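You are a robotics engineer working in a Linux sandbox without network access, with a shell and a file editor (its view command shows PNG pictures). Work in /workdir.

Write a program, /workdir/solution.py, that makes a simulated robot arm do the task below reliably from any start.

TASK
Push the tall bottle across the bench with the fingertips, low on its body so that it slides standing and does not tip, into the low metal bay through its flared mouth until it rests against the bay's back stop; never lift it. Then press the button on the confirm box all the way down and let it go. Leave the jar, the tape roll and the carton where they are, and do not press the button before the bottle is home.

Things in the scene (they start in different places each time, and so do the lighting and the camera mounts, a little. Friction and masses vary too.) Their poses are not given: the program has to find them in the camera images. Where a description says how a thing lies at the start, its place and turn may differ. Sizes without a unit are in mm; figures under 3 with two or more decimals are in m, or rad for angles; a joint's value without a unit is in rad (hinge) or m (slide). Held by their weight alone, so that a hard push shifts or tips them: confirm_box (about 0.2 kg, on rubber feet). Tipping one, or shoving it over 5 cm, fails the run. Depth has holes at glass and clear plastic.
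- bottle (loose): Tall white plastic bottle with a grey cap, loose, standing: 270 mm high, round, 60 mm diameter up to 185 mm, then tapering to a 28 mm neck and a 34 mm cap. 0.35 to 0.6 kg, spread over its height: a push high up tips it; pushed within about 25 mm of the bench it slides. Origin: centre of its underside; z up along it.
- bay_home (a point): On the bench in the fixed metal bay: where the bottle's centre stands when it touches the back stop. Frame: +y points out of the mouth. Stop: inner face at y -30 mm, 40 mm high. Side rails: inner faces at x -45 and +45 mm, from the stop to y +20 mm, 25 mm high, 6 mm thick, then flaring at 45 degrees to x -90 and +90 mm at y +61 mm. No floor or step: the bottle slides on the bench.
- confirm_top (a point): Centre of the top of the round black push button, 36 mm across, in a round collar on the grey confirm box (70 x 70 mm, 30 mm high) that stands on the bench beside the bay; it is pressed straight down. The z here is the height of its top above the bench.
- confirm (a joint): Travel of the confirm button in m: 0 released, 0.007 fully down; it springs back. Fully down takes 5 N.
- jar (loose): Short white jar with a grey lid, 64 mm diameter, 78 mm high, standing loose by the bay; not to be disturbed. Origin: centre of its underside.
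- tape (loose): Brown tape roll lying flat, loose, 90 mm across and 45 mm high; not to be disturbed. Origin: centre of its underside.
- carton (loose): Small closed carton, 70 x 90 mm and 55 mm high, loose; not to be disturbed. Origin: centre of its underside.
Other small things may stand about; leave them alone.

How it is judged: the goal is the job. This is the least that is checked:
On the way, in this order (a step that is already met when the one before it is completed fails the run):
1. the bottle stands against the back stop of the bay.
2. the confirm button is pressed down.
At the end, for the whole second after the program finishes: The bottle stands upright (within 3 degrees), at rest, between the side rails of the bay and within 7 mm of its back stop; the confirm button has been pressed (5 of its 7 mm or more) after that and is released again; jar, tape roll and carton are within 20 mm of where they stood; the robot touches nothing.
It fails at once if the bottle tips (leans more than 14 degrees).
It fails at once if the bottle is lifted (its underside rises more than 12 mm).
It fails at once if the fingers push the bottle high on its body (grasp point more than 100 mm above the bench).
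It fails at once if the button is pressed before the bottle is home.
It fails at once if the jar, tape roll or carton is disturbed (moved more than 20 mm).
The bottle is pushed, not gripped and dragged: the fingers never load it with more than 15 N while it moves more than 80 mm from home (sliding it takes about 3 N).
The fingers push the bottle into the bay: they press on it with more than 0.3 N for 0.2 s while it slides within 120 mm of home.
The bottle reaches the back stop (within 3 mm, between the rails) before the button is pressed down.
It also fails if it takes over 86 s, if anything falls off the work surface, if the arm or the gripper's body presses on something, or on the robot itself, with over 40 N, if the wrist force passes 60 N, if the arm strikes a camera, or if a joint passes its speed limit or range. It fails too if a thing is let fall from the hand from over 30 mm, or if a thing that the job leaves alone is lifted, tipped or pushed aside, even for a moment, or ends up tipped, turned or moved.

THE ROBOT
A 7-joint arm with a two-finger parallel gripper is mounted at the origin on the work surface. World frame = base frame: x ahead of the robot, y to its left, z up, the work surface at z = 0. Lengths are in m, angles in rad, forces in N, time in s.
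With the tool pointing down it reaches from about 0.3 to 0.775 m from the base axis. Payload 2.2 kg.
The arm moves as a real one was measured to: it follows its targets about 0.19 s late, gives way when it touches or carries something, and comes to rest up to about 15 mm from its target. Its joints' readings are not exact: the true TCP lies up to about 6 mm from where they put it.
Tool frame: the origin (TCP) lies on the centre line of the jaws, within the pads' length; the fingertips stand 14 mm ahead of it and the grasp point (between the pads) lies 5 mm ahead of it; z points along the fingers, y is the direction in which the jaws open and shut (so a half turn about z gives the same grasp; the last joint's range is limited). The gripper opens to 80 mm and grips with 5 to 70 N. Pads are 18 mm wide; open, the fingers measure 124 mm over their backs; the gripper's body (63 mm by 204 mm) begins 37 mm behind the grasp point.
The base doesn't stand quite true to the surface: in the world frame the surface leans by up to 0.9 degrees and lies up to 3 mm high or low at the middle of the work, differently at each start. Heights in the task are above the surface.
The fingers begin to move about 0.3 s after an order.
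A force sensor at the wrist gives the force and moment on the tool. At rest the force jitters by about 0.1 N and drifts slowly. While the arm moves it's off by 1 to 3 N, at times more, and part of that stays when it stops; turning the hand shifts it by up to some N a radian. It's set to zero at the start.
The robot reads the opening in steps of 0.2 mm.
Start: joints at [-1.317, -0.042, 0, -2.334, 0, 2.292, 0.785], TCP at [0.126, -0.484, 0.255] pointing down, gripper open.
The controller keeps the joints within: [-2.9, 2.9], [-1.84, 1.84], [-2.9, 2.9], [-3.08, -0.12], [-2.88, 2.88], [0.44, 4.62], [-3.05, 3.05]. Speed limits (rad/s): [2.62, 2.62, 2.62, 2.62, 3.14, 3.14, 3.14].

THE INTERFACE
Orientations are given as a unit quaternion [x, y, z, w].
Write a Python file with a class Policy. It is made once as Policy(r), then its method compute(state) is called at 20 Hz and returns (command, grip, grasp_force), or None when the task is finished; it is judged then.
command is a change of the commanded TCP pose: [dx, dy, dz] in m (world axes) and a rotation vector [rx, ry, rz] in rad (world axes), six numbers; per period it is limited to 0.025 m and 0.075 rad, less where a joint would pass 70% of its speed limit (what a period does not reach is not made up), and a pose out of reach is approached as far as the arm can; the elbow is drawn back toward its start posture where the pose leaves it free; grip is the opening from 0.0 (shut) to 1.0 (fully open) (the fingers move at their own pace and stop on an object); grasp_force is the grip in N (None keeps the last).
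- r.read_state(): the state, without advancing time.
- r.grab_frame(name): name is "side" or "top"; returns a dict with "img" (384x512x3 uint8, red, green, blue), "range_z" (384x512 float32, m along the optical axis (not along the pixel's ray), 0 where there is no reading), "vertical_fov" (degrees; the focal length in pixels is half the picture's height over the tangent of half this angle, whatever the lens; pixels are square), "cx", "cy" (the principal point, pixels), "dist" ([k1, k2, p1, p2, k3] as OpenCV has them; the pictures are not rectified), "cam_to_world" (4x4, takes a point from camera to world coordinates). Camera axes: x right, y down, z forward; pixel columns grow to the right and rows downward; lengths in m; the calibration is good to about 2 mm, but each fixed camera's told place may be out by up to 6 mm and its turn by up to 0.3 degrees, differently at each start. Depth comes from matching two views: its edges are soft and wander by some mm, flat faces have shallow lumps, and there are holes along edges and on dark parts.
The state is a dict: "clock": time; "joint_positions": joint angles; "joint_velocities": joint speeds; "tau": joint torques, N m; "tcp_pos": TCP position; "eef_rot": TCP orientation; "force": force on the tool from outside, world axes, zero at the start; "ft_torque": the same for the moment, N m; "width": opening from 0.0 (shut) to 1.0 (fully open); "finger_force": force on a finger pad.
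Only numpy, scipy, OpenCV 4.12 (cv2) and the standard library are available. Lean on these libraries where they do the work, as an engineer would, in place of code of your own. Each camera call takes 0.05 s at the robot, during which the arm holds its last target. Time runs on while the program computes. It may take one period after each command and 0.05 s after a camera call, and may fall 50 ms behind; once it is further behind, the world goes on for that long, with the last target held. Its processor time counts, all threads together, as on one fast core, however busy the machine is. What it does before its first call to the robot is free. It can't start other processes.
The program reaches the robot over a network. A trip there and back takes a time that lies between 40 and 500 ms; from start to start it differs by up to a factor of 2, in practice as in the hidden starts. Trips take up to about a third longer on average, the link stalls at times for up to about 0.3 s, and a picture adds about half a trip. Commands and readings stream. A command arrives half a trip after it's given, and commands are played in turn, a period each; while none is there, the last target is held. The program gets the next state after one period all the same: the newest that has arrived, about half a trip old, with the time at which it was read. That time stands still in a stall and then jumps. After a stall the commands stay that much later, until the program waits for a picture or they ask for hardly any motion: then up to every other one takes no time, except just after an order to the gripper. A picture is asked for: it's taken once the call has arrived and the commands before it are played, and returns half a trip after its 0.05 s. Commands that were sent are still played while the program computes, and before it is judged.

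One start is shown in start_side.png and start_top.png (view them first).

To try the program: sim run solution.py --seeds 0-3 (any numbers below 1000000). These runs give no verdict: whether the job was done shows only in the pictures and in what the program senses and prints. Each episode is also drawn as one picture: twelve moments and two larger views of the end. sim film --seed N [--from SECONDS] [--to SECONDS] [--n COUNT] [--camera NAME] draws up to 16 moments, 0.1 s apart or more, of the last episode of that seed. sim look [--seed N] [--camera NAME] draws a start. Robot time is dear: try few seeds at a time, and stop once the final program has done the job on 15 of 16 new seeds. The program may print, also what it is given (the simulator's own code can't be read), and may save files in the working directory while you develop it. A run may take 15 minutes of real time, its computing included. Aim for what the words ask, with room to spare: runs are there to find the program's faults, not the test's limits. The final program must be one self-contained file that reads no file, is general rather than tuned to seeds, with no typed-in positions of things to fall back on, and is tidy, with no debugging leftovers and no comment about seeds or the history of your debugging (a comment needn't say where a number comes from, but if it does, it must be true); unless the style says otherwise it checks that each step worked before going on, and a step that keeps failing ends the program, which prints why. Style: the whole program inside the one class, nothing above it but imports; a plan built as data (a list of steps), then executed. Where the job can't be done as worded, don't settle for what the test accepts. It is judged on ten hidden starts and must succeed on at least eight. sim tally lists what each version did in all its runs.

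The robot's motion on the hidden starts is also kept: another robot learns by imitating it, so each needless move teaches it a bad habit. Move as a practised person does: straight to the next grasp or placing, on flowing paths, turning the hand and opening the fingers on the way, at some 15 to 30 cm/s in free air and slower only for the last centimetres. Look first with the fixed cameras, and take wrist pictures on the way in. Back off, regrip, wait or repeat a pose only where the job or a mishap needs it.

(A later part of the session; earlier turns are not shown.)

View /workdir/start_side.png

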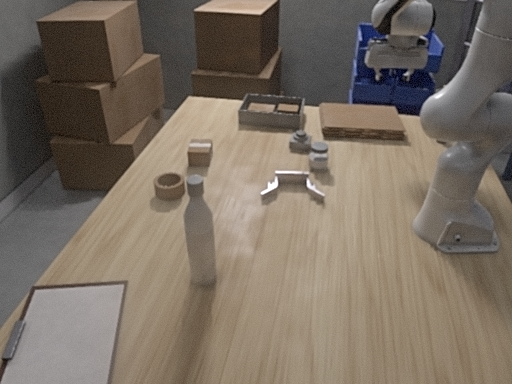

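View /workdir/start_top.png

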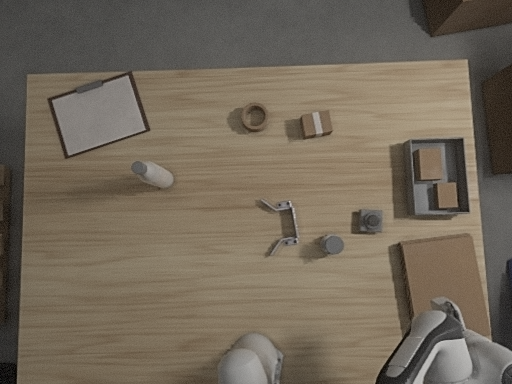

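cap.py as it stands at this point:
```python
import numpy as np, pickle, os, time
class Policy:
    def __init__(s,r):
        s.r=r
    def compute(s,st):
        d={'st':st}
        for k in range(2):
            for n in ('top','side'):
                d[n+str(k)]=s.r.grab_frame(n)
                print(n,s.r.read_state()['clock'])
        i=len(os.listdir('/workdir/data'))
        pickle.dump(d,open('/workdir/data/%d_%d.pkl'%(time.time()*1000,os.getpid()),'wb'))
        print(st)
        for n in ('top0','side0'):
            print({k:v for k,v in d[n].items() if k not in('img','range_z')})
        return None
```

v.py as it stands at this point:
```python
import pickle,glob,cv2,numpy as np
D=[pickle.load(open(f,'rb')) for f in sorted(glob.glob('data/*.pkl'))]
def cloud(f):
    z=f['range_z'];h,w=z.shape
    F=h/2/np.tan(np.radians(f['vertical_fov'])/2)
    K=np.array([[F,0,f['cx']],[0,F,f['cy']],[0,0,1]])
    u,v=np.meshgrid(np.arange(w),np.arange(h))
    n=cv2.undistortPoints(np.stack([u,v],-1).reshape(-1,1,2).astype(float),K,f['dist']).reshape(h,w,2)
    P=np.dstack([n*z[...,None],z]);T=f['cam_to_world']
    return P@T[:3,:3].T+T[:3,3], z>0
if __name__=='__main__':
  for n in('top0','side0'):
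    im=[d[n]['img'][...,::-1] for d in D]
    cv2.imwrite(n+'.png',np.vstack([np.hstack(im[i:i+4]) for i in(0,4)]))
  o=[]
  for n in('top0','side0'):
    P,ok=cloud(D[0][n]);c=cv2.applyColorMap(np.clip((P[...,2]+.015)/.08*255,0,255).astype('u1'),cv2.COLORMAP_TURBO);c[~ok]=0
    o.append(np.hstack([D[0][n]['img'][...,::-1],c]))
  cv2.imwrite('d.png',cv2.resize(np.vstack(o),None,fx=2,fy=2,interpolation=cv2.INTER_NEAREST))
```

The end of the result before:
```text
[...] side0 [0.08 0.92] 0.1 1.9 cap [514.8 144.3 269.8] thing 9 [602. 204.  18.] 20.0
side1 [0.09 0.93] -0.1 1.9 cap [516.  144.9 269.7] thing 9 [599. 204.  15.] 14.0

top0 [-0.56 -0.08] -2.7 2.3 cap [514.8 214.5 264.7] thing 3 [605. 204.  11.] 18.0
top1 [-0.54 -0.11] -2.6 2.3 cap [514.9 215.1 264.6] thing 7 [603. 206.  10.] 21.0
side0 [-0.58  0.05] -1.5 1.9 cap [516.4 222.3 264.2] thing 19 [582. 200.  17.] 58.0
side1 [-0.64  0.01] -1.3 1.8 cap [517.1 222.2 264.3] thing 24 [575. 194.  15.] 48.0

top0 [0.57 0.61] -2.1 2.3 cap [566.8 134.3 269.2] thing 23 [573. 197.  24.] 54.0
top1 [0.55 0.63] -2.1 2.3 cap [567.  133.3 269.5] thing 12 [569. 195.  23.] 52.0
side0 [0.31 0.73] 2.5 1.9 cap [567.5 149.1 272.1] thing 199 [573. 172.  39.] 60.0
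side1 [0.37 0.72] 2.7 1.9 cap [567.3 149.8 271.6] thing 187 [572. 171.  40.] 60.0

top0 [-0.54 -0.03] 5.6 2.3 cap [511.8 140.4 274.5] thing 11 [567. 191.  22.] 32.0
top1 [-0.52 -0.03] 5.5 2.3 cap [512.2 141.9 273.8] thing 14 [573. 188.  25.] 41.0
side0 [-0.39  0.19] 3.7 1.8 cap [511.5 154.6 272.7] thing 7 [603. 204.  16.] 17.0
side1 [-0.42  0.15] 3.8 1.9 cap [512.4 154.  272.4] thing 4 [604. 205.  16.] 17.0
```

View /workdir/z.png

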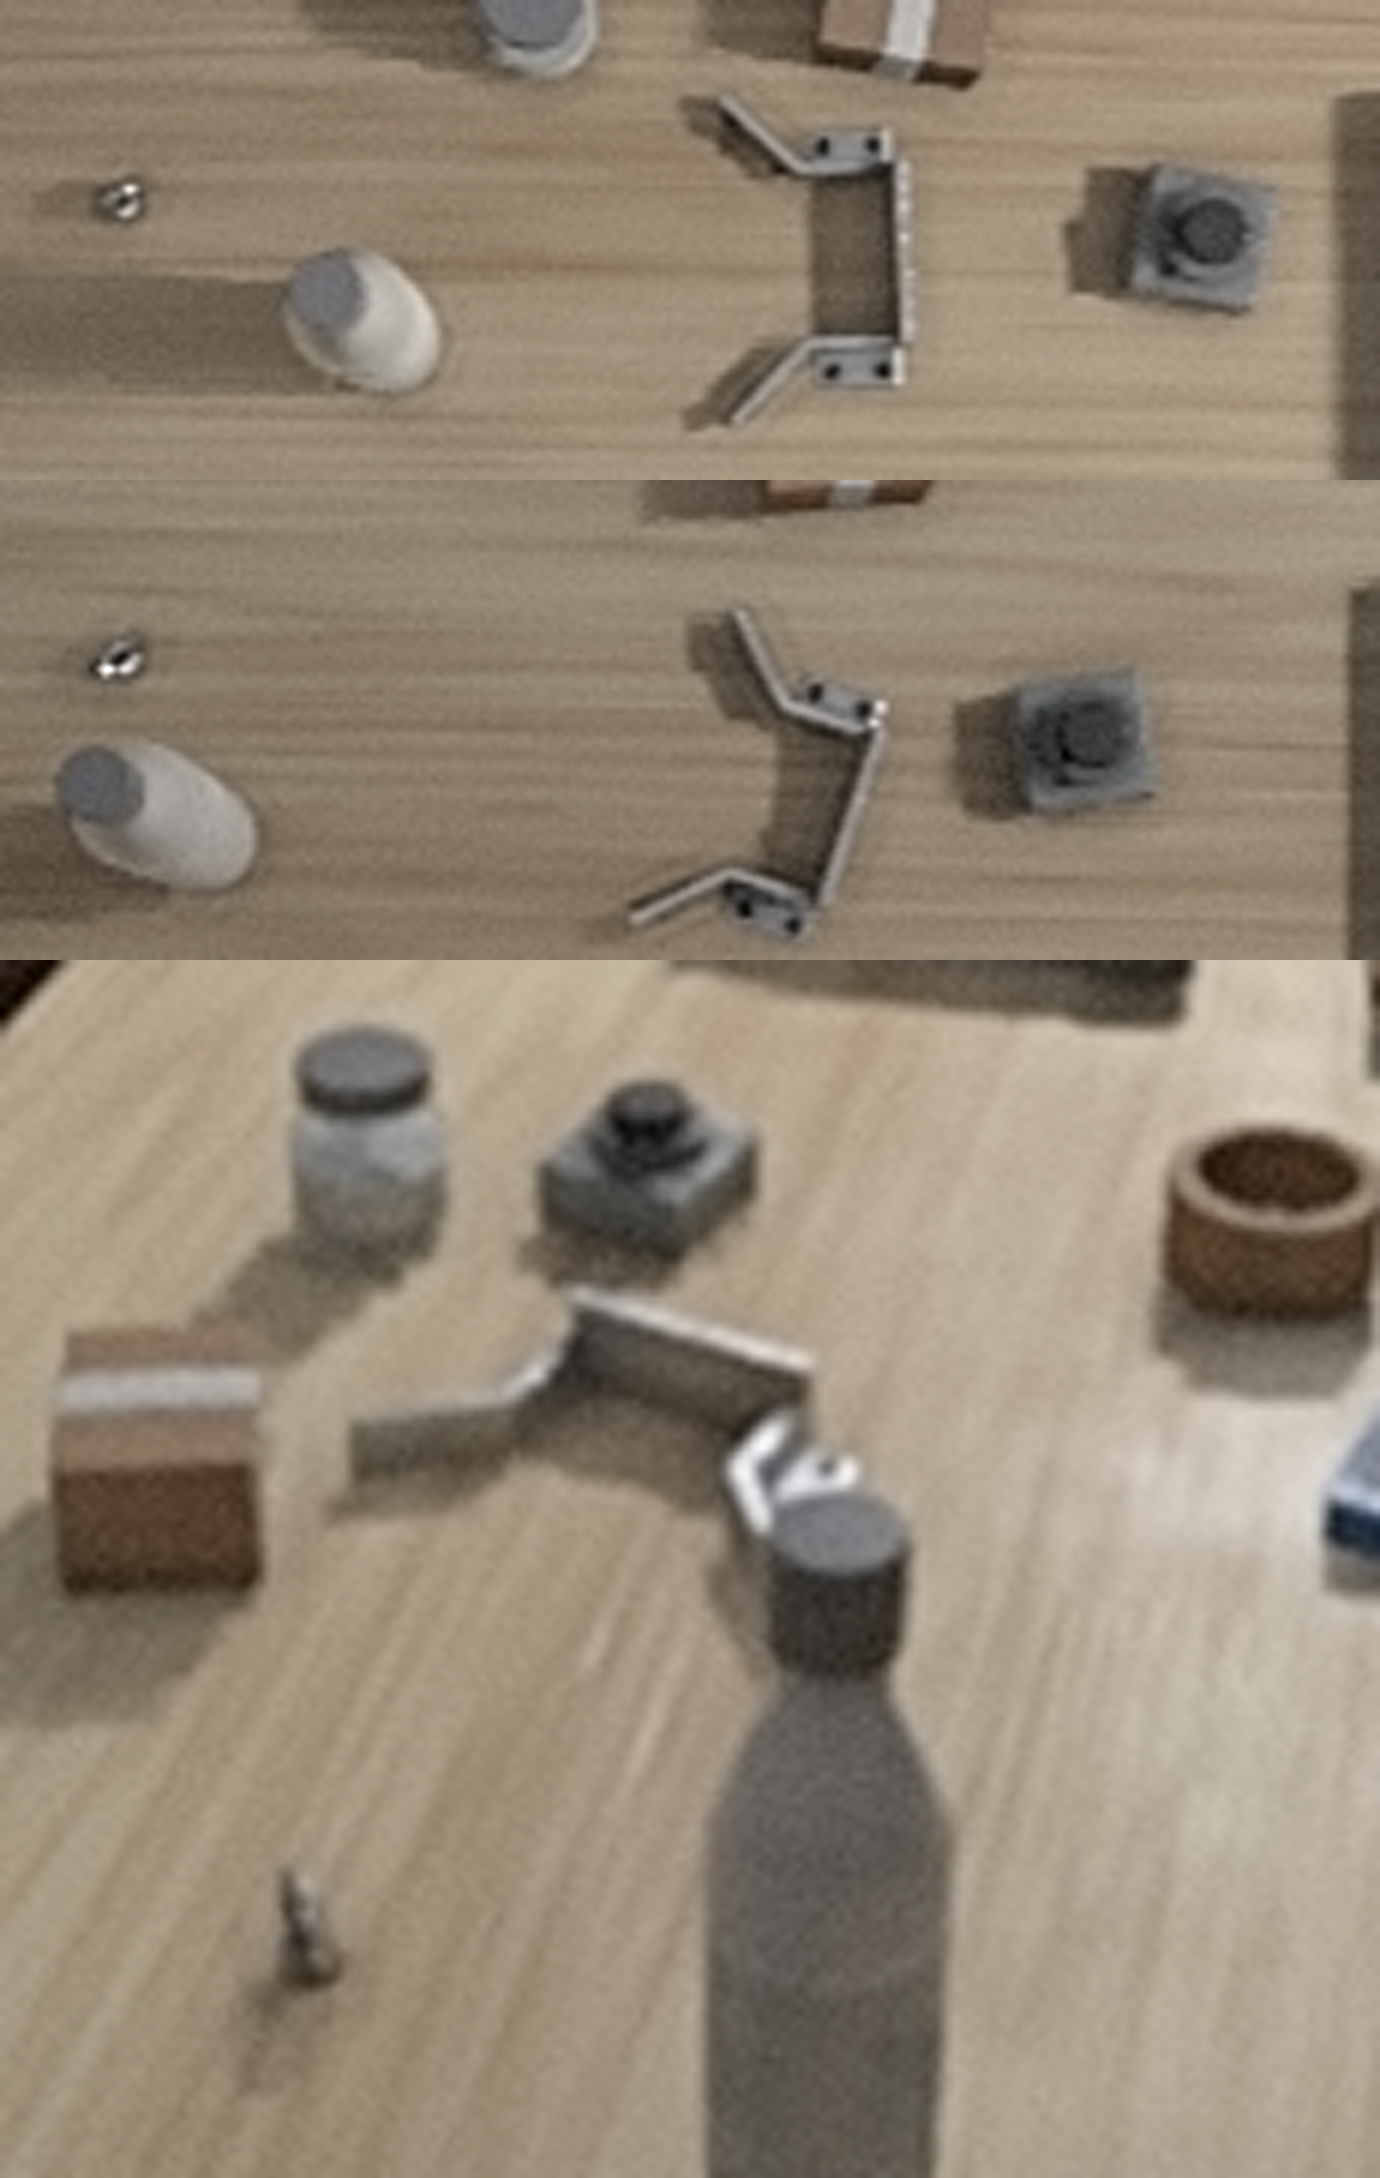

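```bash
cd /workdir; cat > kin.py <<'E'
import numpy as np
from scipy.spatial.transform import Rotation as Ro
DH=[(0,.333,0),(0,0,-1),(0,.316,1),(.0825,0,1),(-.0825,.384,-1),(0,0,1),(.088,0,1)]
Q0=np.array([-1.317,-0.042,0,-2.334,0,2.292,0.785])
def fk(q,L=.107+.0984):
    T=np.eye(4);Ts=[]
    for (a,d,al),t in zip(DH,q):
        al*=np.pi/2;c,s,ca,sa=np.cos(t),np.sin(t),np.cos(al),np.sin(al)
        T=T@np.array([[c,-s,0,a],[s*ca,c*ca,-sa,-d*sa],[s*sa,c*sa,ca,d*ca],[0,0,0,1]]);Ts.append(T)
    E=np.eye(4);E[:3,:3]=Ro.from_euler('z',-np.pi/4).as_matrix();E[2,3]=L
    return T@E,Ts
def ik(q,p,R,n=4):
    for _ in range(n):
        T,Ts=fk(q);J=np.array([np.r_[np.cross(t[:3,2],T[:3,3]-t[:3,3]),t[:3,2]] for t in Ts]).T
        e=np.r_[p-T[:3,3],Ro.from_matrix(R@T[:3,:3].T).as_rotvec()];Ji=np.linalg.pinv(J)
        q=q+Ji@e+(np.eye(7)-Ji@J)@(Q0-q)*.02
    return q
SPH={4:[(0,.05,0,.06),(0,.034,0,.06),(0,.09,-.04,.04),(0,0,-.22,.06),(0,.085,-.11,.035),(0,.05,-.18,.05)],5:[(0,0,0,.055),(.088,.03,0,.055),(.088,-.01,0,.055)],6:[(0,0,.07,.05),(.04,.04,.08,.035),(.06,.06,.085,.02)]}
def spheres(q):
    _,Ts=fk(q);return np.array([np.r_[(Ts[k]@np.r_[s[:3],1])[:3],s[3]] for k in SPH for s in SPH[k]])
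def bclear(q,b):
    S=spheres(q);z=np.linspace(0,.27,28);r=np.interp(z,[0,.185,.24,.27],[.03,.03,.017,.017])
    d=np.hypot(np.maximum(np.linalg.norm(S[:,:2]-b,axis=1)[:,None]-r,0),S[:,2:3]-z).min(1)-S[:,3]
    return round(d.min()*1e3),d.argmin(),round((S[:,2]-S[:,3]).min()*1e3)
def rot(h,t,flip):
    R=(Ro.from_euler('z',h)*Ro.from_euler('y',-t)*Ro.from_euler('x',np.pi))
    return R.as_matrix()
if __name__=='__main__':
    T,_=fk(Q0);print(T.round(4))
    for h in(-130,-90,-50):
      for p in((.43,.38),(.65,.25),(.5,0),(.4,-.12),(.6,-.12)):
        q=Q0.copy();p0=T[:3,3];p1=np.r_[p,.025]
        for s in np.linspace(0,1,60):q=ik(q,p0+(p1-p0)*s+[.3*s*(1-s),0,0],rot(-1.317+(np.radians(h)+1.317)*s,np.radians(47)*s,0))
        print(h,p,q.round(2),bclear(q,np.array(p)+.035*np.array([np.cos(np.radians(h)),np.sin(np.radians(h))])))
    for t in(0,-10,-20):
      for p in((.4,-.3),(.5,-.25),(.6,-.3)):
       for a in (-30,0,30):
        q=Q0.copy();p0=T[:3,3];p1=np.r_[p,.06]
        for s in np.linspace(0,1,60):q=ik(q,p0+(p1-p0)*s,rot(-1.317+(np.radians(-90+a)+1.317)*s,np.radians(t)*s,0))
        print(t,p,a,q.round(2),bclear(q,np.array(p)+.13*np.array([-np.sin(np.radians(a)),np.cos(np.radians(a))])))
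E
python3 kin.py
cat > cap.py <<'E'
import pickle, os, time
class Policy:
    def __init__(s,r): s.r=r
    def compute(s,st):
        d={n+'0':s.r.grab_frame(n) for n in ('top','side')}
        pickle.dump(d,open('/workdir/data/%d_%d.pkl'%(time.time()*1000,os.getpid()),'wb'))
E
sim run cap.py --seeds 8-23 | grep -c ran
python3 -c "
from v import *
im=[d['top0']['img'][40:340,60:460,::-1] for d in D[8:]]
cv2.imwrite('top0.png',np.vstack([np.hstack(im[i:i+4]) for i in(0,4,8,12)]))"
```

View /workdir/top0.png

```text
[[ 0.2515 -0.9679 -0.      0.1255]
 [-0.9679 -0.2515  0.     -0.484 ]
 [-0.      0.     -1.      0.2552]
 [ 0.      0.      0.      1.    ]]
-130 (0.43, 0.38) [-1.75 -1.47  2.01 -1.15  0.86  1.22  3.36] (54, np.int64(9), 67)
-130 (0.65, 0.25) [ -8.74   4.22  17.67 -12.46  13.4   -1.09  -5.68] (48, np.int64(2), -61)
-130 (0.5, 0) [ 0.08  0.75  0.1  -1.85 -0.58  1.84  3.61] (53, np.int64(6), 67)
-130 (0.4, -0.12) [-0.23  0.55  0.16 -2.25 -0.83  2.04  3.66] (52, np.int64(6), 67)
-130 (0.6, -0.12) [ 0.07  0.97 -0.11 -1.44 -0.53  1.8   3.31] (54, np.int64(9), 67)
-90 (0.43, 0.38) [-1.44 -1.45  2.   -1.49  0.61  1.66  2.85] (54, np.int64(9), 67)
-90 (0.65, 0.25) [ 0.54  1.23  0.02 -0.94 -0.69  1.64  3.15] (54, np.int64(9), 67)
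-90 (0.5, 0) [-0.08  0.63  0.3  -2.13 -1.2   2.05  3.51] (54, np.int64(9), 67)
-90 (0.4, -0.12) [-0.49  0.48  0.41 -2.47 -1.54  2.15  3.64] (52, np.int64(6), 67)
-90 (0.6, -0.12) [-0.06  0.77  0.04 -1.84 -1.17  2.19  3.25] (54, np.int64(9), 67)
-50 (0.43, 0.38) [-1.18 -1.36  2.06 -1.93  0.52  2.35  2.41] (54, np.int64(9), 67)
-50 (0.65, 0.25) [ 0.32  0.94  0.24 -1.55 -1.34  2.12  3.09] (54, np.int64(9), 67)
-50 (0.5, 0) [-0.52  0.62  0.63 -2.36 -1.98  2.15  3.42] (54, np.int64(9), 67)
-50 (0.4, -0.12) [-1.09  0.56  0.8  -2.66 -2.37  2.15  3.47] (54, np.int64(9), 67)
-50 (0.6, -0.12) [-0.58  0.73  0.46 -2.05 -2.05  2.37  3.21] (54, np.int64(9), 67)
0 (0.4, -0.3) -30 [-0.65  0.39  0.01 -2.38 -0.01  2.77  2.24] (31, np.int64(0), 145)
0 (0.4, -0.3) 0 [-0.74  0.39  0.08 -2.38 -0.08  2.77  1.77] (-16, np.int64(0), 145)
0 (0.4, -0.3) 30 [-0.82  0.4   0.15 -2.38 -0.16  2.77  1.31] (-47, np.int64(0), 145)
0 (0.5, -0.25) -30 [-0.48  0.5   0.01 -2.17 -0.02  2.67  2.43] (49, np.int64(0), 145)
0 (0.5, -0.25) 0 [-0.56  0.5   0.09 -2.17 -0.1   2.67  1.96] (3, np.int64(0), 145)
0 (0.5, -0.25) 30 [-0.64  0.51  0.17 -2.17 -0.18  2.67  1.49] (-40, np.int64(0), 145)
0 (0.6, -0.3) -30 [-0.44  0.75 -0.02 -1.71  0.03  2.45  2.4 ] (46, np.int64(0), 145)
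0 (0.6, -0.3) 0 [-0.51  0.75  0.06 -1.71 -0.06  2.45  1.93] (0, np.int64(0), 145)
0 (0.6, -0.3) 30 [-0.59  0.75  0.14 -1.71 -0.14  2.45  1.46] (-43, np.int64(0), 145)
-10 (0.4, -0.3) -30 [-0.82  0.4   0.15 -2.36  0.27  2.71  1.95] (29, np.int64(0), 143)
-10 (0.4, -0.3) 0 [-0.87  0.42  0.19 -2.31  0.11  2.6   1.57] (-2, np.int64(0), 143)
-10 (0.4, -0.3) 30 [-0.89  0.44  0.22 -2.27 -0.05  2.53  1.2 ] (-9, np.int64(0), 143)
-10 (0.5, -0.25) -30 [-0.63  0.51  0.14 -2.17  0.23  2.67  2.17] (50, np.int64(0), 143)
-10 (0.5, -0.25) 0 [-0.69  0.53  0.2  -2.11  0.09  2.54  1.76] (12, np.int64(0), 143)
-10 (0.5, -0.25) 30 [-0.72  0.55  0.24 -2.06 -0.06  2.45  1.37] (-9, np.int64(0), 143)
-10 (0.6, -0.3) -30 [-0.56  0.75  0.08 -1.71  0.19  2.45  2.23] (56, np.int64(0), 143)
-10 (0.6, -0.3) 0 [-0.62  0.79  0.14 -1.62  0.07  2.32  1.8 ] (15, np.int64(0), 143)
-10 (0.6, -0.3) 30 [-0.64  0.82  0.19 -1.55 -0.06  2.21  1.37] (-9, np.int64(0), 143)
-20 (0.4, -0.3) -30 [-0.95  0.43  0.24 -2.31  0.49  2.6   1.72] (45, np.int64(0), 137)
-20 (0.4, -0.3) 0 [-0.94  0.47  0.23 -2.21  0.24  2.42  1.44] (32, np.int64(0), 137)
-20 (0.4, -0.3) 30 [-0.92  0.5   0.24 -2.14  0.01  2.3   1.14] (32, np.int64(0), 137)
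-20 (0.5, -0.25) -30 [-0.77  0.53  0.26 -2.15  0.44  2.61  1.94] (61, np.int64(0), 137)
-20 (0.5, -0.25) 0 [-0.78  0.58  0.26 -2.03  0.23  2.39  1.62] (39, np.int64(0), 137)
-20 (0.5, -0.25) 30 [-0.76  0.62  0.27 -1.93  0.02  2.23  1.3 ] (30, np.int64(0), 137)
-20 (0.6, -0.3) -30 [-0.68  0.77  0.18 -1.69  0.34  2.41  2.07] (73, np.int64(0), 137)
-20 (0.6, -0.3) 0 [-0.69  0.84  0.2  -1.52  0.18  2.17  1.7 ] (43, np.int64(0), 137)
-20 (0.6, -0.3) 30 [-0.67  0.92  0.21 -1.37  0.01  1.97  1.32] (28, np.int64(2), 137)
16
```

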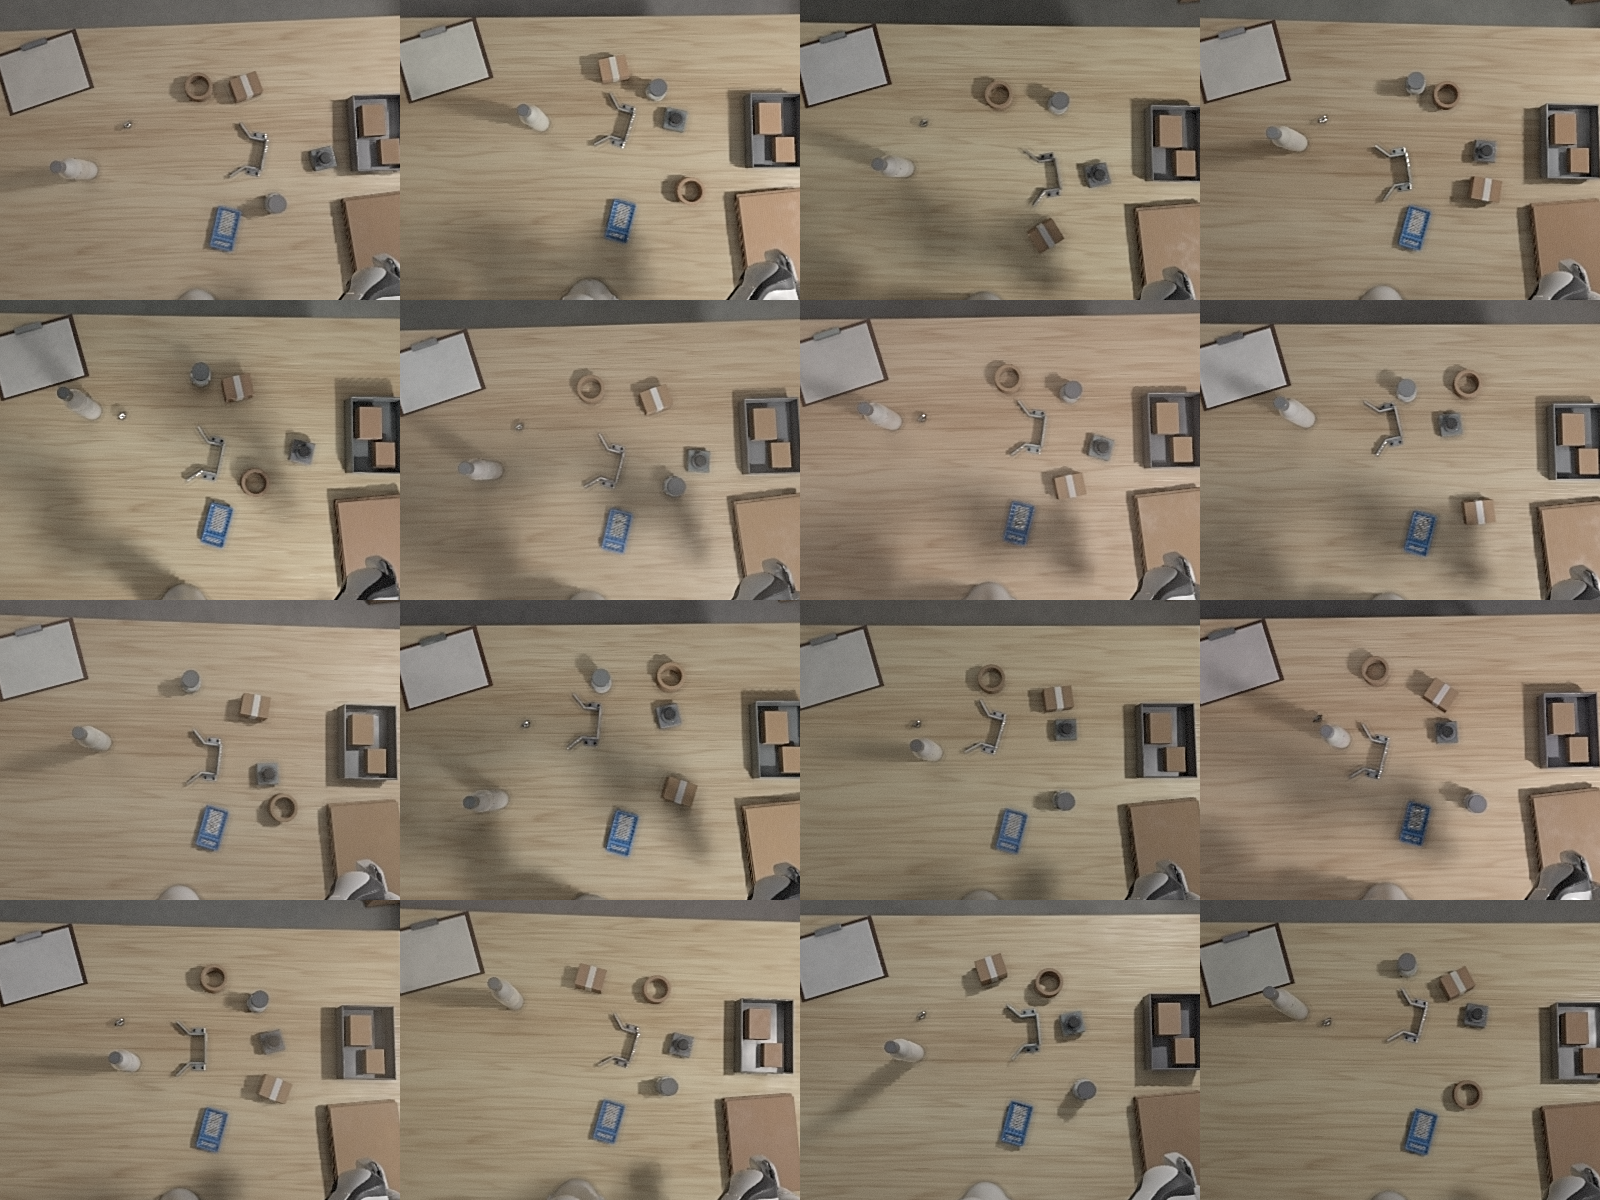

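```bash
cd /workdir; mkdir -p log; cat > probe.py <<'E'
import numpy as np, pickle
from scipy.spatial.transform import Rotation as Ro
def rot(y,t): return Ro.from_euler('z',y)*Ro.from_euler('y',t)*Ro.from_euler('x',np.pi)
class Policy:
    def __init__(s,r): s.r=r;s.g=s.run();s.L=[];s.F={}
    def compute(s,st):
        s.st=st
        return next(s.g,None)
    def send(s,p,R):
        c=np.r_[p-s.p,(R*s.R.inv()).as_rotvec()];s.p,s.R=p,R
        s.L.append((s.st,p,R.as_quat()));return c,.45,20
    def lin(s,p,R,T,hold=10):
        p0,R0=s.p,s.R;n=int(T*20)
        for u in np.arange(1,n+1)/n:
            u=u*u*(3-2*u);yield s.send(p0+(np.array(p)-p0)*u,Ro.from_rotvec((R*R0.inv()).as_rotvec()*u)*R0)
        for _ in range(hold): yield s.send(s.p,s.R)
    def run(s):
        s.p=np.array([.1255,-.484,.2552]);s.R=rot(-1.3166,0)
        for u in np.arange(1,81)/80:
            u=u*u*(3-2*u);a=-1.317+u*(1.317+.68);r=.5+.14*np.sin(u*np.pi/2)
            yield s.send(np.array([r*np.cos(a),r*np.sin(a),.2552+.09*np.sin(u*np.pi/2)]),rot(-1.3166+u*(1.3166+np.pi/2),u*.75))
        yield from s.lin(s.p,s.R,.1,15)
        p1=s.p.copy()
        yield from s.lin([.5,.4,.1],s.R,1.5,15)
        s.F['a']=(s.r.grab_frame('side'),s.r.grab_frame('top'),s.r.read_state())
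        yield from s.lin([.5,.1,.1],s.R,4,15)
        yield from s.lin([.5,.3,.34],s.R,2,0)
        cam=s.F['a'][0]['cam_to_world'][:3,3];p=np.array([.42,.5,.36]);y=cam-p-[0,0,.06];y/=np.linalg.norm(y)
        z=np.array([0,0,-1.]);z-=y*(y@z);z/=np.linalg.norm(z);y=-y
        R=Ro.from_matrix(np.c_[np.cross(y,z),y,z])
        yield from s.lin(p,R,3,20)
        s.F['b']=(s.r.grab_frame('side'),s.r.grab_frame('top'),s.r.read_state())
        pickle.dump((s.L,s.F),open('/workdir/log/probe.pkl','wb'))
E
sed -i 's/\[.5,.4,.1\]/[.42,.4,.1]/; s/\[.5,.1,.1\]/[.38,.1,.1]/; s/\[.5,.3,.34\]/[.42,.3,.34]/' probe.py
sim look --seed 1; sim run probe.py --seeds 1; ls pics
python3 -c "
import pickle,numpy as np,cv2
from scipy.spatial.transform import Rotation as Ro
np.set_printoptions(suppress=True,linewidth=200)
L,F=pickle.load(open('log/probe.pkl','rb'))
for i,(st,p,q) in enumerate(L):
  if i%5==0: print(i,round(st['clock'],2),(p*1e3).round(),((st['tcp_pos']-p)*1e3).round(1),np.degrees((Ro.from_quat(st['eef_rot'])*Ro.from_quat(q).inv()).as_rotvec()).round(1),st['joint_positions'].round(2),st['force'].round(1))
cv2.imwrite('z.png',cv2.resize(np.vstack([np.hstack([F[k][0]['img'],F[k][1]['img']]) for k in 'ab'])[...,::-1],None,fx=2,fy=2,interpolation=cv2.INTER_CUBIC))
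"
```

View /workdir/z.png

```text
picture: /workdir/pics/look_1.png
seed 1: ran (20.0 s)
  peaks (forces smoothed over 0.04 s; joint_speed as a share of its limit): {'wrist_N': 0.99, 'joint_speed': 0.34}
seed 1 drawn, picture: /workdir/pics/film_25_1.png
1 run
film_25_1.png
look_1.png
0 0.0 [ 126. -484.  255.] [-0.8  1.1 -1.7] [ 0.1  0.  -0.1] [-1.32 -0.04  0.   -2.34  0.    2.29  0.79] [0. 0. 0.]
5 0.2 [ 142. -483.  257.] [-16.7   0.2  -3.9] [-0.5 -0.1 -2.7] [-1.32 -0.04  0.   -2.34  0.    2.29  0.79] [-0.  -0.1 -0.1]
10 0.45 [ 179. -479.  262.] [-47.2  -2.2  -8.9] [-1.9 -0.7 -7.8] [-1.31 -0.04  0.01 -2.34 -0.    2.29  0.78] [-1.  0.  0.]
15 0.7 [ 233. -468.  270.] [-72.1  -7.2 -13. ] [ -3.2  -1.5 -12. ] [-1.28 -0.03  0.03 -2.31  0.    2.26  0.77] [-0.2  0.  -0.9]
20 0.95 [ 301. -445.  279.] [-90.9 -20.9 -14.8] [ -3.7  -2.7 -15.5] [-1.23 -0.    0.08 -2.25  0.    2.2   0.73] [-0.2 -0.1 -0.1]
25 1.2 [ 377. -405.  289.] [-103.3  -41.7  -16.6] [ -3.5  -4.1 -18.3] [-1.15  0.04  0.13 -2.16 -0.01  2.11  0.69] [-0.1 -0.2 -0.6]
30 1.45 [ 454. -345.  300.] [-107.   -67.5  -17.6] [ -2.9  -5.3 -20.4] [-1.06  0.11  0.2  -2.04 -0.04  2.    0.65] [ 1.4  0.6 -0.6]
35 1.7 [ 524. -265.  311.] [-100.   -94.8  -17.7] [ -1.7  -6.2 -21.7] [-0.94  0.18  0.26 -1.91 -0.09  1.88  0.62] [-0.5 -0.7 -0.6]
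40 1.95 [ 578. -167.  321.] [ -82.7 -119.   -17.1] [ -0.2  -6.6 -22.3] [-0.79  0.27  0.32 -1.77 -0.16  1.75  0.58] [ 1.9  0.9 -0.8]
45 2.2 [612. -59. 329.] [ -56.9 -135.8  -15.7] [  1.5  -6.4 -22.2] [-0.61  0.36  0.37 -1.62 -0.23  1.62  0.53] [ 1.8  1.5 -1.5]
50 2.45 [623.  52. 335.] [ -27.  -142.   -13.9] [  2.9  -5.7 -21.4] [-0.4   0.45  0.39 -1.47 -0.31  1.49  0.48] [ 0.7 -0.4  0.2]
55 2.7 [613. 156. 340.] [   1.6 -136.4  -12.1] [  3.9  -4.6 -20. ] [-0.18  0.53  0.4  -1.33 -0.39  1.38  0.41] [ 0.9 -0.1  0.7]
60 2.95 [587. 245. 343.] [  23.5 -118.8  -10.4] [  4.5  -3.3 -17.8] [ 0.03  0.6   0.4  -1.22 -0.46  1.28  0.34] [-0.9  1.  -0. ]
65 3.2 [555. 316. 344.] [ 35.4 -95.3  -9.1] [  4.5  -2.1 -15.1] [ 0.24  0.66  0.38 -1.13 -0.52  1.22  0.27] [ 1.3  1.7 -1.7]
70 3.45 [524. 366. 345.] [ 35.8 -68.2  -8.2] [  4.   -1.2 -11.8] [ 0.42  0.69  0.34 -1.08 -0.57  1.18  0.2 ] [-0.4  2.   0.3]
75 3.7 [503. 395. 345.] [ 25.1 -39.9  -7.3] [ 3.1 -0.6 -7.8] [ 0.57  0.7   0.29 -1.06 -0.59  1.17  0.15] [-0.8  1.4 -1.3]
80 3.95 [498. 402. 345.] [  6.3 -12.   -6.7] [ 1.9 -0.4 -3.3] [ 0.67  0.7   0.24 -1.06 -0.6   1.16  0.11] [-1.8  1.5 -1.8]
85 4.2 [498. 402. 345.] [-3.3  0.3 -5.7] [ 0.4 -0.6 -0.7] [ 0.74  0.7   0.19 -1.06 -0.6   1.16  0.08] [-1.   1.5 -0.6]
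90 4.45 [498. 402. 345.] [-1.4 -2.8 -4.6] [-0.4 -0.7 -0.5] [ 0.77  0.7   0.14 -1.05 -0.58  1.16  0.06] [-0.7  1.1 -0.5]
95 4.7 [498. 402. 345.] [-1.3 -4.5 -4.2] [-0.7 -0.4 -0.8] [ 0.8   0.7   0.09 -1.05 -0.56  1.16  0.04] [-0.5  1.  -0.7]
100 4.95 [494. 402. 333.] [ 1.2 -4.3  8.1] [-0.9 -0.2 -0.9] [ 0.82  0.7   0.05 -1.05 -0.53  1.16  0.03] [-0.6  1.1 -0.5]
105 5.2 [481. 402. 292.] [13.8 -2.  46.9] [-0.5 -0.3 -0.9] [ 0.85  0.7   0.01 -1.05 -0.51  1.18  0.03] [-0.6  1.2  0.6]
110 5.45 [463. 401. 235.] [27.3  3.3 72.7] [-0.2  0.3 -0.1] [ 0.87  0.7  -0.02 -1.13 -0.48  1.25  0.05] [ 0.   1.3 -0.2]
115 5.69 [444. 401. 175.] [32.2  6.  78. ] [-0.5  0.4  0.1] [ 0.89  0.7  -0.03 -1.26 -0.45  1.37  0.11] [-0.7  1.1 -1.1]
120 5.95 [428. 400. 126.] [25.6  3.8 66.9] [-0.6  0.5  0.3] [ 0.91  0.7  -0.04 -1.41 -0.43  1.5   0.19] [-1.4  1.3 -1.1]
125 6.2 [420. 400. 101.] [13.6  0.7 39.5] [-0.6  0.5  0.3] [ 0.93  0.73 -0.05 -1.51 -0.42  1.6   0.24] [-1.1  1.8 -0.6]
130 6.45 [420. 400. 100.] [ 1.9 -1.8  4.7] [-0.8  0.5  0.3] [ 0.95  0.76 -0.06 -1.55 -0.4   1.67  0.27] [-0.5  1.1 -1.6]
135 6.7 [420. 400. 100.] [ 0.  -2.3 -2.1] [-0.8  0.4  0.2] [ 0.97  0.77 -0.08 -1.56 -0.39  1.68  0.28] [-0.7  1.  -0.5]
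140 6.95 [420. 400. 100.] [ 0.6 -2.4 -1.6] [-0.8  0.2 -0.1] [ 0.98  0.77 -0.09 -1.56 -0.39  1.69  0.28] [-0.5  1.3 -0.6]
145 7.62 [420. 398. 100.] [ 0.7  0.5 -0.6] [-0.8 -0.2 -0.3] [ 1.    0.77 -0.11 -1.56 -0.37  1.69  0.28] [-0.5  1.3 -0.5]
150 7.88 [419. 389. 100.] [ 2.2  8.4 -0.8] [-0.7 -0.2 -0.4] [ 1.    0.77 -0.12 -1.56 -0.37  1.69  0.28] [-0.5  1.4 -0.4]
155 8.12 [417. 376. 100.] [ 4.7 17.9 -4.2] [-0.9 -0.4 -0.5] [ 1.    0.77 -0.13 -1.57 -0.37  1.7   0.28] [-0.2  1.4 -0.4]
160 8.38 [414. 357. 100.] [ 7.1 25.8 -8. ] [-1.1 -0.4 -0.7] [ 1.01  0.76 -0.14 -1.61 -0.37  1.73  0.28] [-0.6  1.3 -0. ]
165 8.62 [411. 335. 100.] [ 8.2 32.3 -7.9] [-1.  -0.3 -1. ] [ 1.01  0.72 -0.16 -1.68 -0.37  1.76  0.28] [-0.3  1.8 -0.6]
170 8.88 [408. 310. 100.] [ 7.8 37.3 -8. ] [-0.8 -0.1 -1.5] [ 1.01  0.68 -0.18 -1.76 -0.37  1.8   0.28] [-0.6  1.1 -0.4]
175 9.12 [404. 283. 100.] [ 7.7 40.7 -8. ] [-0.8 -0.  -1.7] [ 1.01  0.63 -0.2  -1.85 -0.38  1.84  0.28] [-0.7  1.5 -0.2]
180 9.37 [401. 256. 100.] [ 7.6 43.6 -7.6] [-1.  -0.1 -1.5] [ 1.01  0.58 -0.22 -1.94 -0.4   1.89  0.28] [-0.6  0.9 -0.4]
185 9.62 [397. 228. 100.] [ 7.3 43.1 -7.3] [-1.2 -0.1 -1.4] [ 1.    0.53 -0.24 -2.03 -0.43  1.94  0.28] [-0.7  0.9 -0. ]
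190 9.88 [393. 200. 100.] [ 7.5 41.6 -7. ] [-1.3  0.  -1.3] [ 0.99  0.49 -0.26 -2.12 -0.46  1.98  0.28] [-0.3  1.1 -0.1]
195 10.12 [390. 174. 100.] [ 7.2 39.2 -6.6] [-1.3  0.1 -1.2] [ 0.97  0.44 -0.28 -2.2  -0.5   2.02  0.28] [-0.2  1.2 -0.1]
200 10.38 [387. 151. 100.] [ 6.6 35.6 -6.3] [-1.3  0.3 -1.1] [ 0.95  0.4  -0.3  -2.27 -0.54  2.06  0.28] [-0.2  1.1 -0.4]
205 10.62 [384. 131. 100.] [ 5.7 30.9 -5.9] [-1.3  0.4 -1. ] [ 0.93  0.36 -0.31 -2.33 -0.58  2.09  0.28] [ 0.2  0.9 -1.2]
210 10.88 [382. 115. 100.] [ 4.7 25.1 -5.4] [-1.3  0.6 -0.8] [ 0.9   0.33 -0.32 -2.38 -0.61  2.12  0.28] [-0.7  1.2 -0.3]
215 11.12 [381. 105. 100.] [ 3.4 18.2 -5.1] [-1.2  0.8 -0.7] [ 0.88  0.31 -0.33 -2.42 -0.65  2.14  0.28] [-0.5  1.3 -0.7]
220 11.38 [380. 100. 100.] [ 1.9 10.3 -4.7] [-1.1  0.9 -0.6] [ 0.86  0.29 -0.33 -2.45 -0.67  2.16  0.28] [-0.2  1.3 -0.3]
225 11.62 [380. 100. 100.] [ 0.8  2.9 -4.3] [-1.1  0.9 -0.6] [ 0.84  0.28 -0.33 -2.46 -0.69  2.17  0.28] [-0.6  1.  -0.6]
230 11.88 [380. 100. 100.] [ 0.9  0.4 -3.8] [-1.   0.9 -0.6] [ 0.83  0.28 -0.33 -2.47 -0.7   2.17  0.28] [-0.6  1.1 -0.5]
235 12.12 [380. 100. 100.] [ 0.9  0.6 -3.9] [-1.   0.8 -0.6] [ 0.82  0.28 -0.33 -2.47 -0.7   2.17  0.28] [-0.4  1.1 -0.6]
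240 12.38 [381. 106. 107.] [ -0.3  -5.  -11. ] [-0.9  0.8 -0.6] [ 0.81  0.27 -0.32 -2.47 -0.7   2.17  0.28] [-0.5  1.1 -0.6]
245 12.62 [385. 126. 131.] [ -4.2 -23.2 -34.4] [-0.6  0.7 -0.5] [ 0.8   0.27 -0.3  -2.47 -0.7   2.17  0.28] [-0.5  0.9 -0.6]
250 12.88 [391. 156. 168.] [ -7.6 -40.4 -57.7] [-0.  -0.2  0.3] [ 0.8   0.24 -0.28 -2.46 -0.7   2.14  0.28] [-0.3  0.7 -1.2]
255 13.12 [399. 193. 211.] [ -7.9 -50.9 -67.9] [ 0.1 -1.  -0.1] [ 0.81  0.19 -0.23 -2.4  -0.66  2.04  0.26] [-0.2  1.8 -0.1]
260 13.37 [406. 230. 256.] [ -8.2 -55.  -70.6] [ 0.2 -1.3 -0.1] [ 0.83  0.15 -0.19 -2.32 -0.6   1.92  0.23] [-0.4  1.6 -0.1]
265 13.62 [413. 263. 296.] [ -8.  -50.  -63.4] [ 0.2 -1.5 -0. ] [ 0.85  0.14 -0.15 -2.19 -0.55  1.78  0.19] [-0.2  1.  -0.3]
270 13.88 [418. 288. 325.] [ -8.1 -41.5 -47.8] [ 0.5 -1.7  0.1] [ 0.88  0.14 -0.13 -2.06 -0.52  1.65  0.16] [ 0.   1.  -0.1]
275 14.12 [420. 300. 340.] [ -6.3 -26.4 -24.9] [ 0.8 -1.8  0.2] [ 0.89  0.16 -0.11 -1.94 -0.5   1.55  0.14] [-0.3  1.4 -0.1]
280 14.38 [420. 303. 340.] [ -1.9 -11.7  -7. ] [-0.1 -1.7  1.2] [ 0.91  0.19 -0.11 -1.85 -0.49  1.49  0.12] [-0.8  1.5  0.3]
285 14.62 [420. 312. 341.] [ -0.2 -15.   -5.6] [-2.8 -1.4  4.9] [ 0.91  0.21 -0.11 -1.81 -0.48  1.47  0.12] [-0.4  1.4 -0.5]
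290 14.87 [420. 328. 343.] [ -2.2 -22.4  -6.7] [-5.5 -0.8  9.5] [ 0.91  0.22 -0.11 -1.79 -0.44  1.46  0.13] [-0.7  0.9 -0.2]
295 15.12 [420. 347. 345.] [ -3.4 -28.4  -6.7] [-7.4 -0.8 12.3] [ 0.91  0.24 -0.12 -1.74 -0.35  1.46  0.19] [-0.7  0.9 -0.5]
300 15.38 [420. 370. 347.] [ -4.2 -33.9  -7. ] [-9.  -0.7 14.1] [ 0.89  0.26 -0.12 -1.68 -0.23  1.46  0.27] [ 0.5  0.4 -0.6]
305 15.62 [420. 395. 350.] [ -6.3 -38.2  -5.7] [-10.5   0.1  15.2] [ 0.86  0.28 -0.12 -1.63 -0.09  1.46  0.38] [-0.9  1.2 -0.3]
310 15.88 [420. 420. 352.] [ -4.6 -38.6  -6.3] [-10.9   0.1  15.6] [ 0.84  0.28 -0.12 -1.62  0.06  1.53  0.5 ] [-0.4  0.7 -0.4]
315 16.12 [420. 444. 354.] [  1.2 -34.5  -6.1] [-10.7  -0.   15.3] [ 0.82  0.28 -0.12 -1.63  0.2   1.63  0.61] [-0.4  0.5 -0.5]
320 16.38 [420. 465. 356.] [  5.7 -27.7  -9.8] [-10.    0.   14.2] [ 0.8   0.27 -0.11 -1.67  0.32  1.77  0.72] [0.3 1.  0.2]
325 16.62 [420. 482. 358.] [  6.  -21.5  -9.6] [-8.6 -0.  12.2] [ 0.79  0.24 -0.08 -1.73  0.44  1.92  0.81] [0.4 0.7 0.2]
330 16.88 [420. 494. 359.] [  4.9 -14.7  -8.4] [-6.5 -0.   9.3] [ 0.79  0.21 -0.06 -1.8   0.54  2.07  0.87] [ 0.   0.9 -0.2]
335 17.12 [420. 500. 360.] [ 3.6 -6.5 -8.3] [-4.   0.   5.6] [ 0.79  0.2  -0.03 -1.85  0.62  2.19  0.91] [ 0.2  0.8 -0. ]
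340 17.38 [420. 500. 360.] [ 2.6  0.4 -8.2] [-1.8  0.1  2.2] [ 0.78  0.19 -0.01 -1.88  0.66  2.25  0.93] [ 0.2  0.3 -0.4]
345 17.62 [420. 500. 360.] [ 2.3  0.9 -8. ] [-1.3  0.2  1.4] [ 0.77  0.18  0.   -1.89  0.67  2.27  0.94] [0.2 0.6 0. ]
350 17.88 [420. 500. 360.] [ 2.7  0.5 -7.7] [-1.2  0.2  1.3] [ 0.76  0.18  0.01 -1.89  0.67  2.27  0.94] [ 0.3  0.5 -0. ]
355 18.12 [420. 500. 360.] [ 2.5  0.7 -7.7] [-1.2  0.3  1.3] [ 0.76  0.18  0.02 -1.89  0.67  2.27  0.94] [0.3 0.6 0.1]
```

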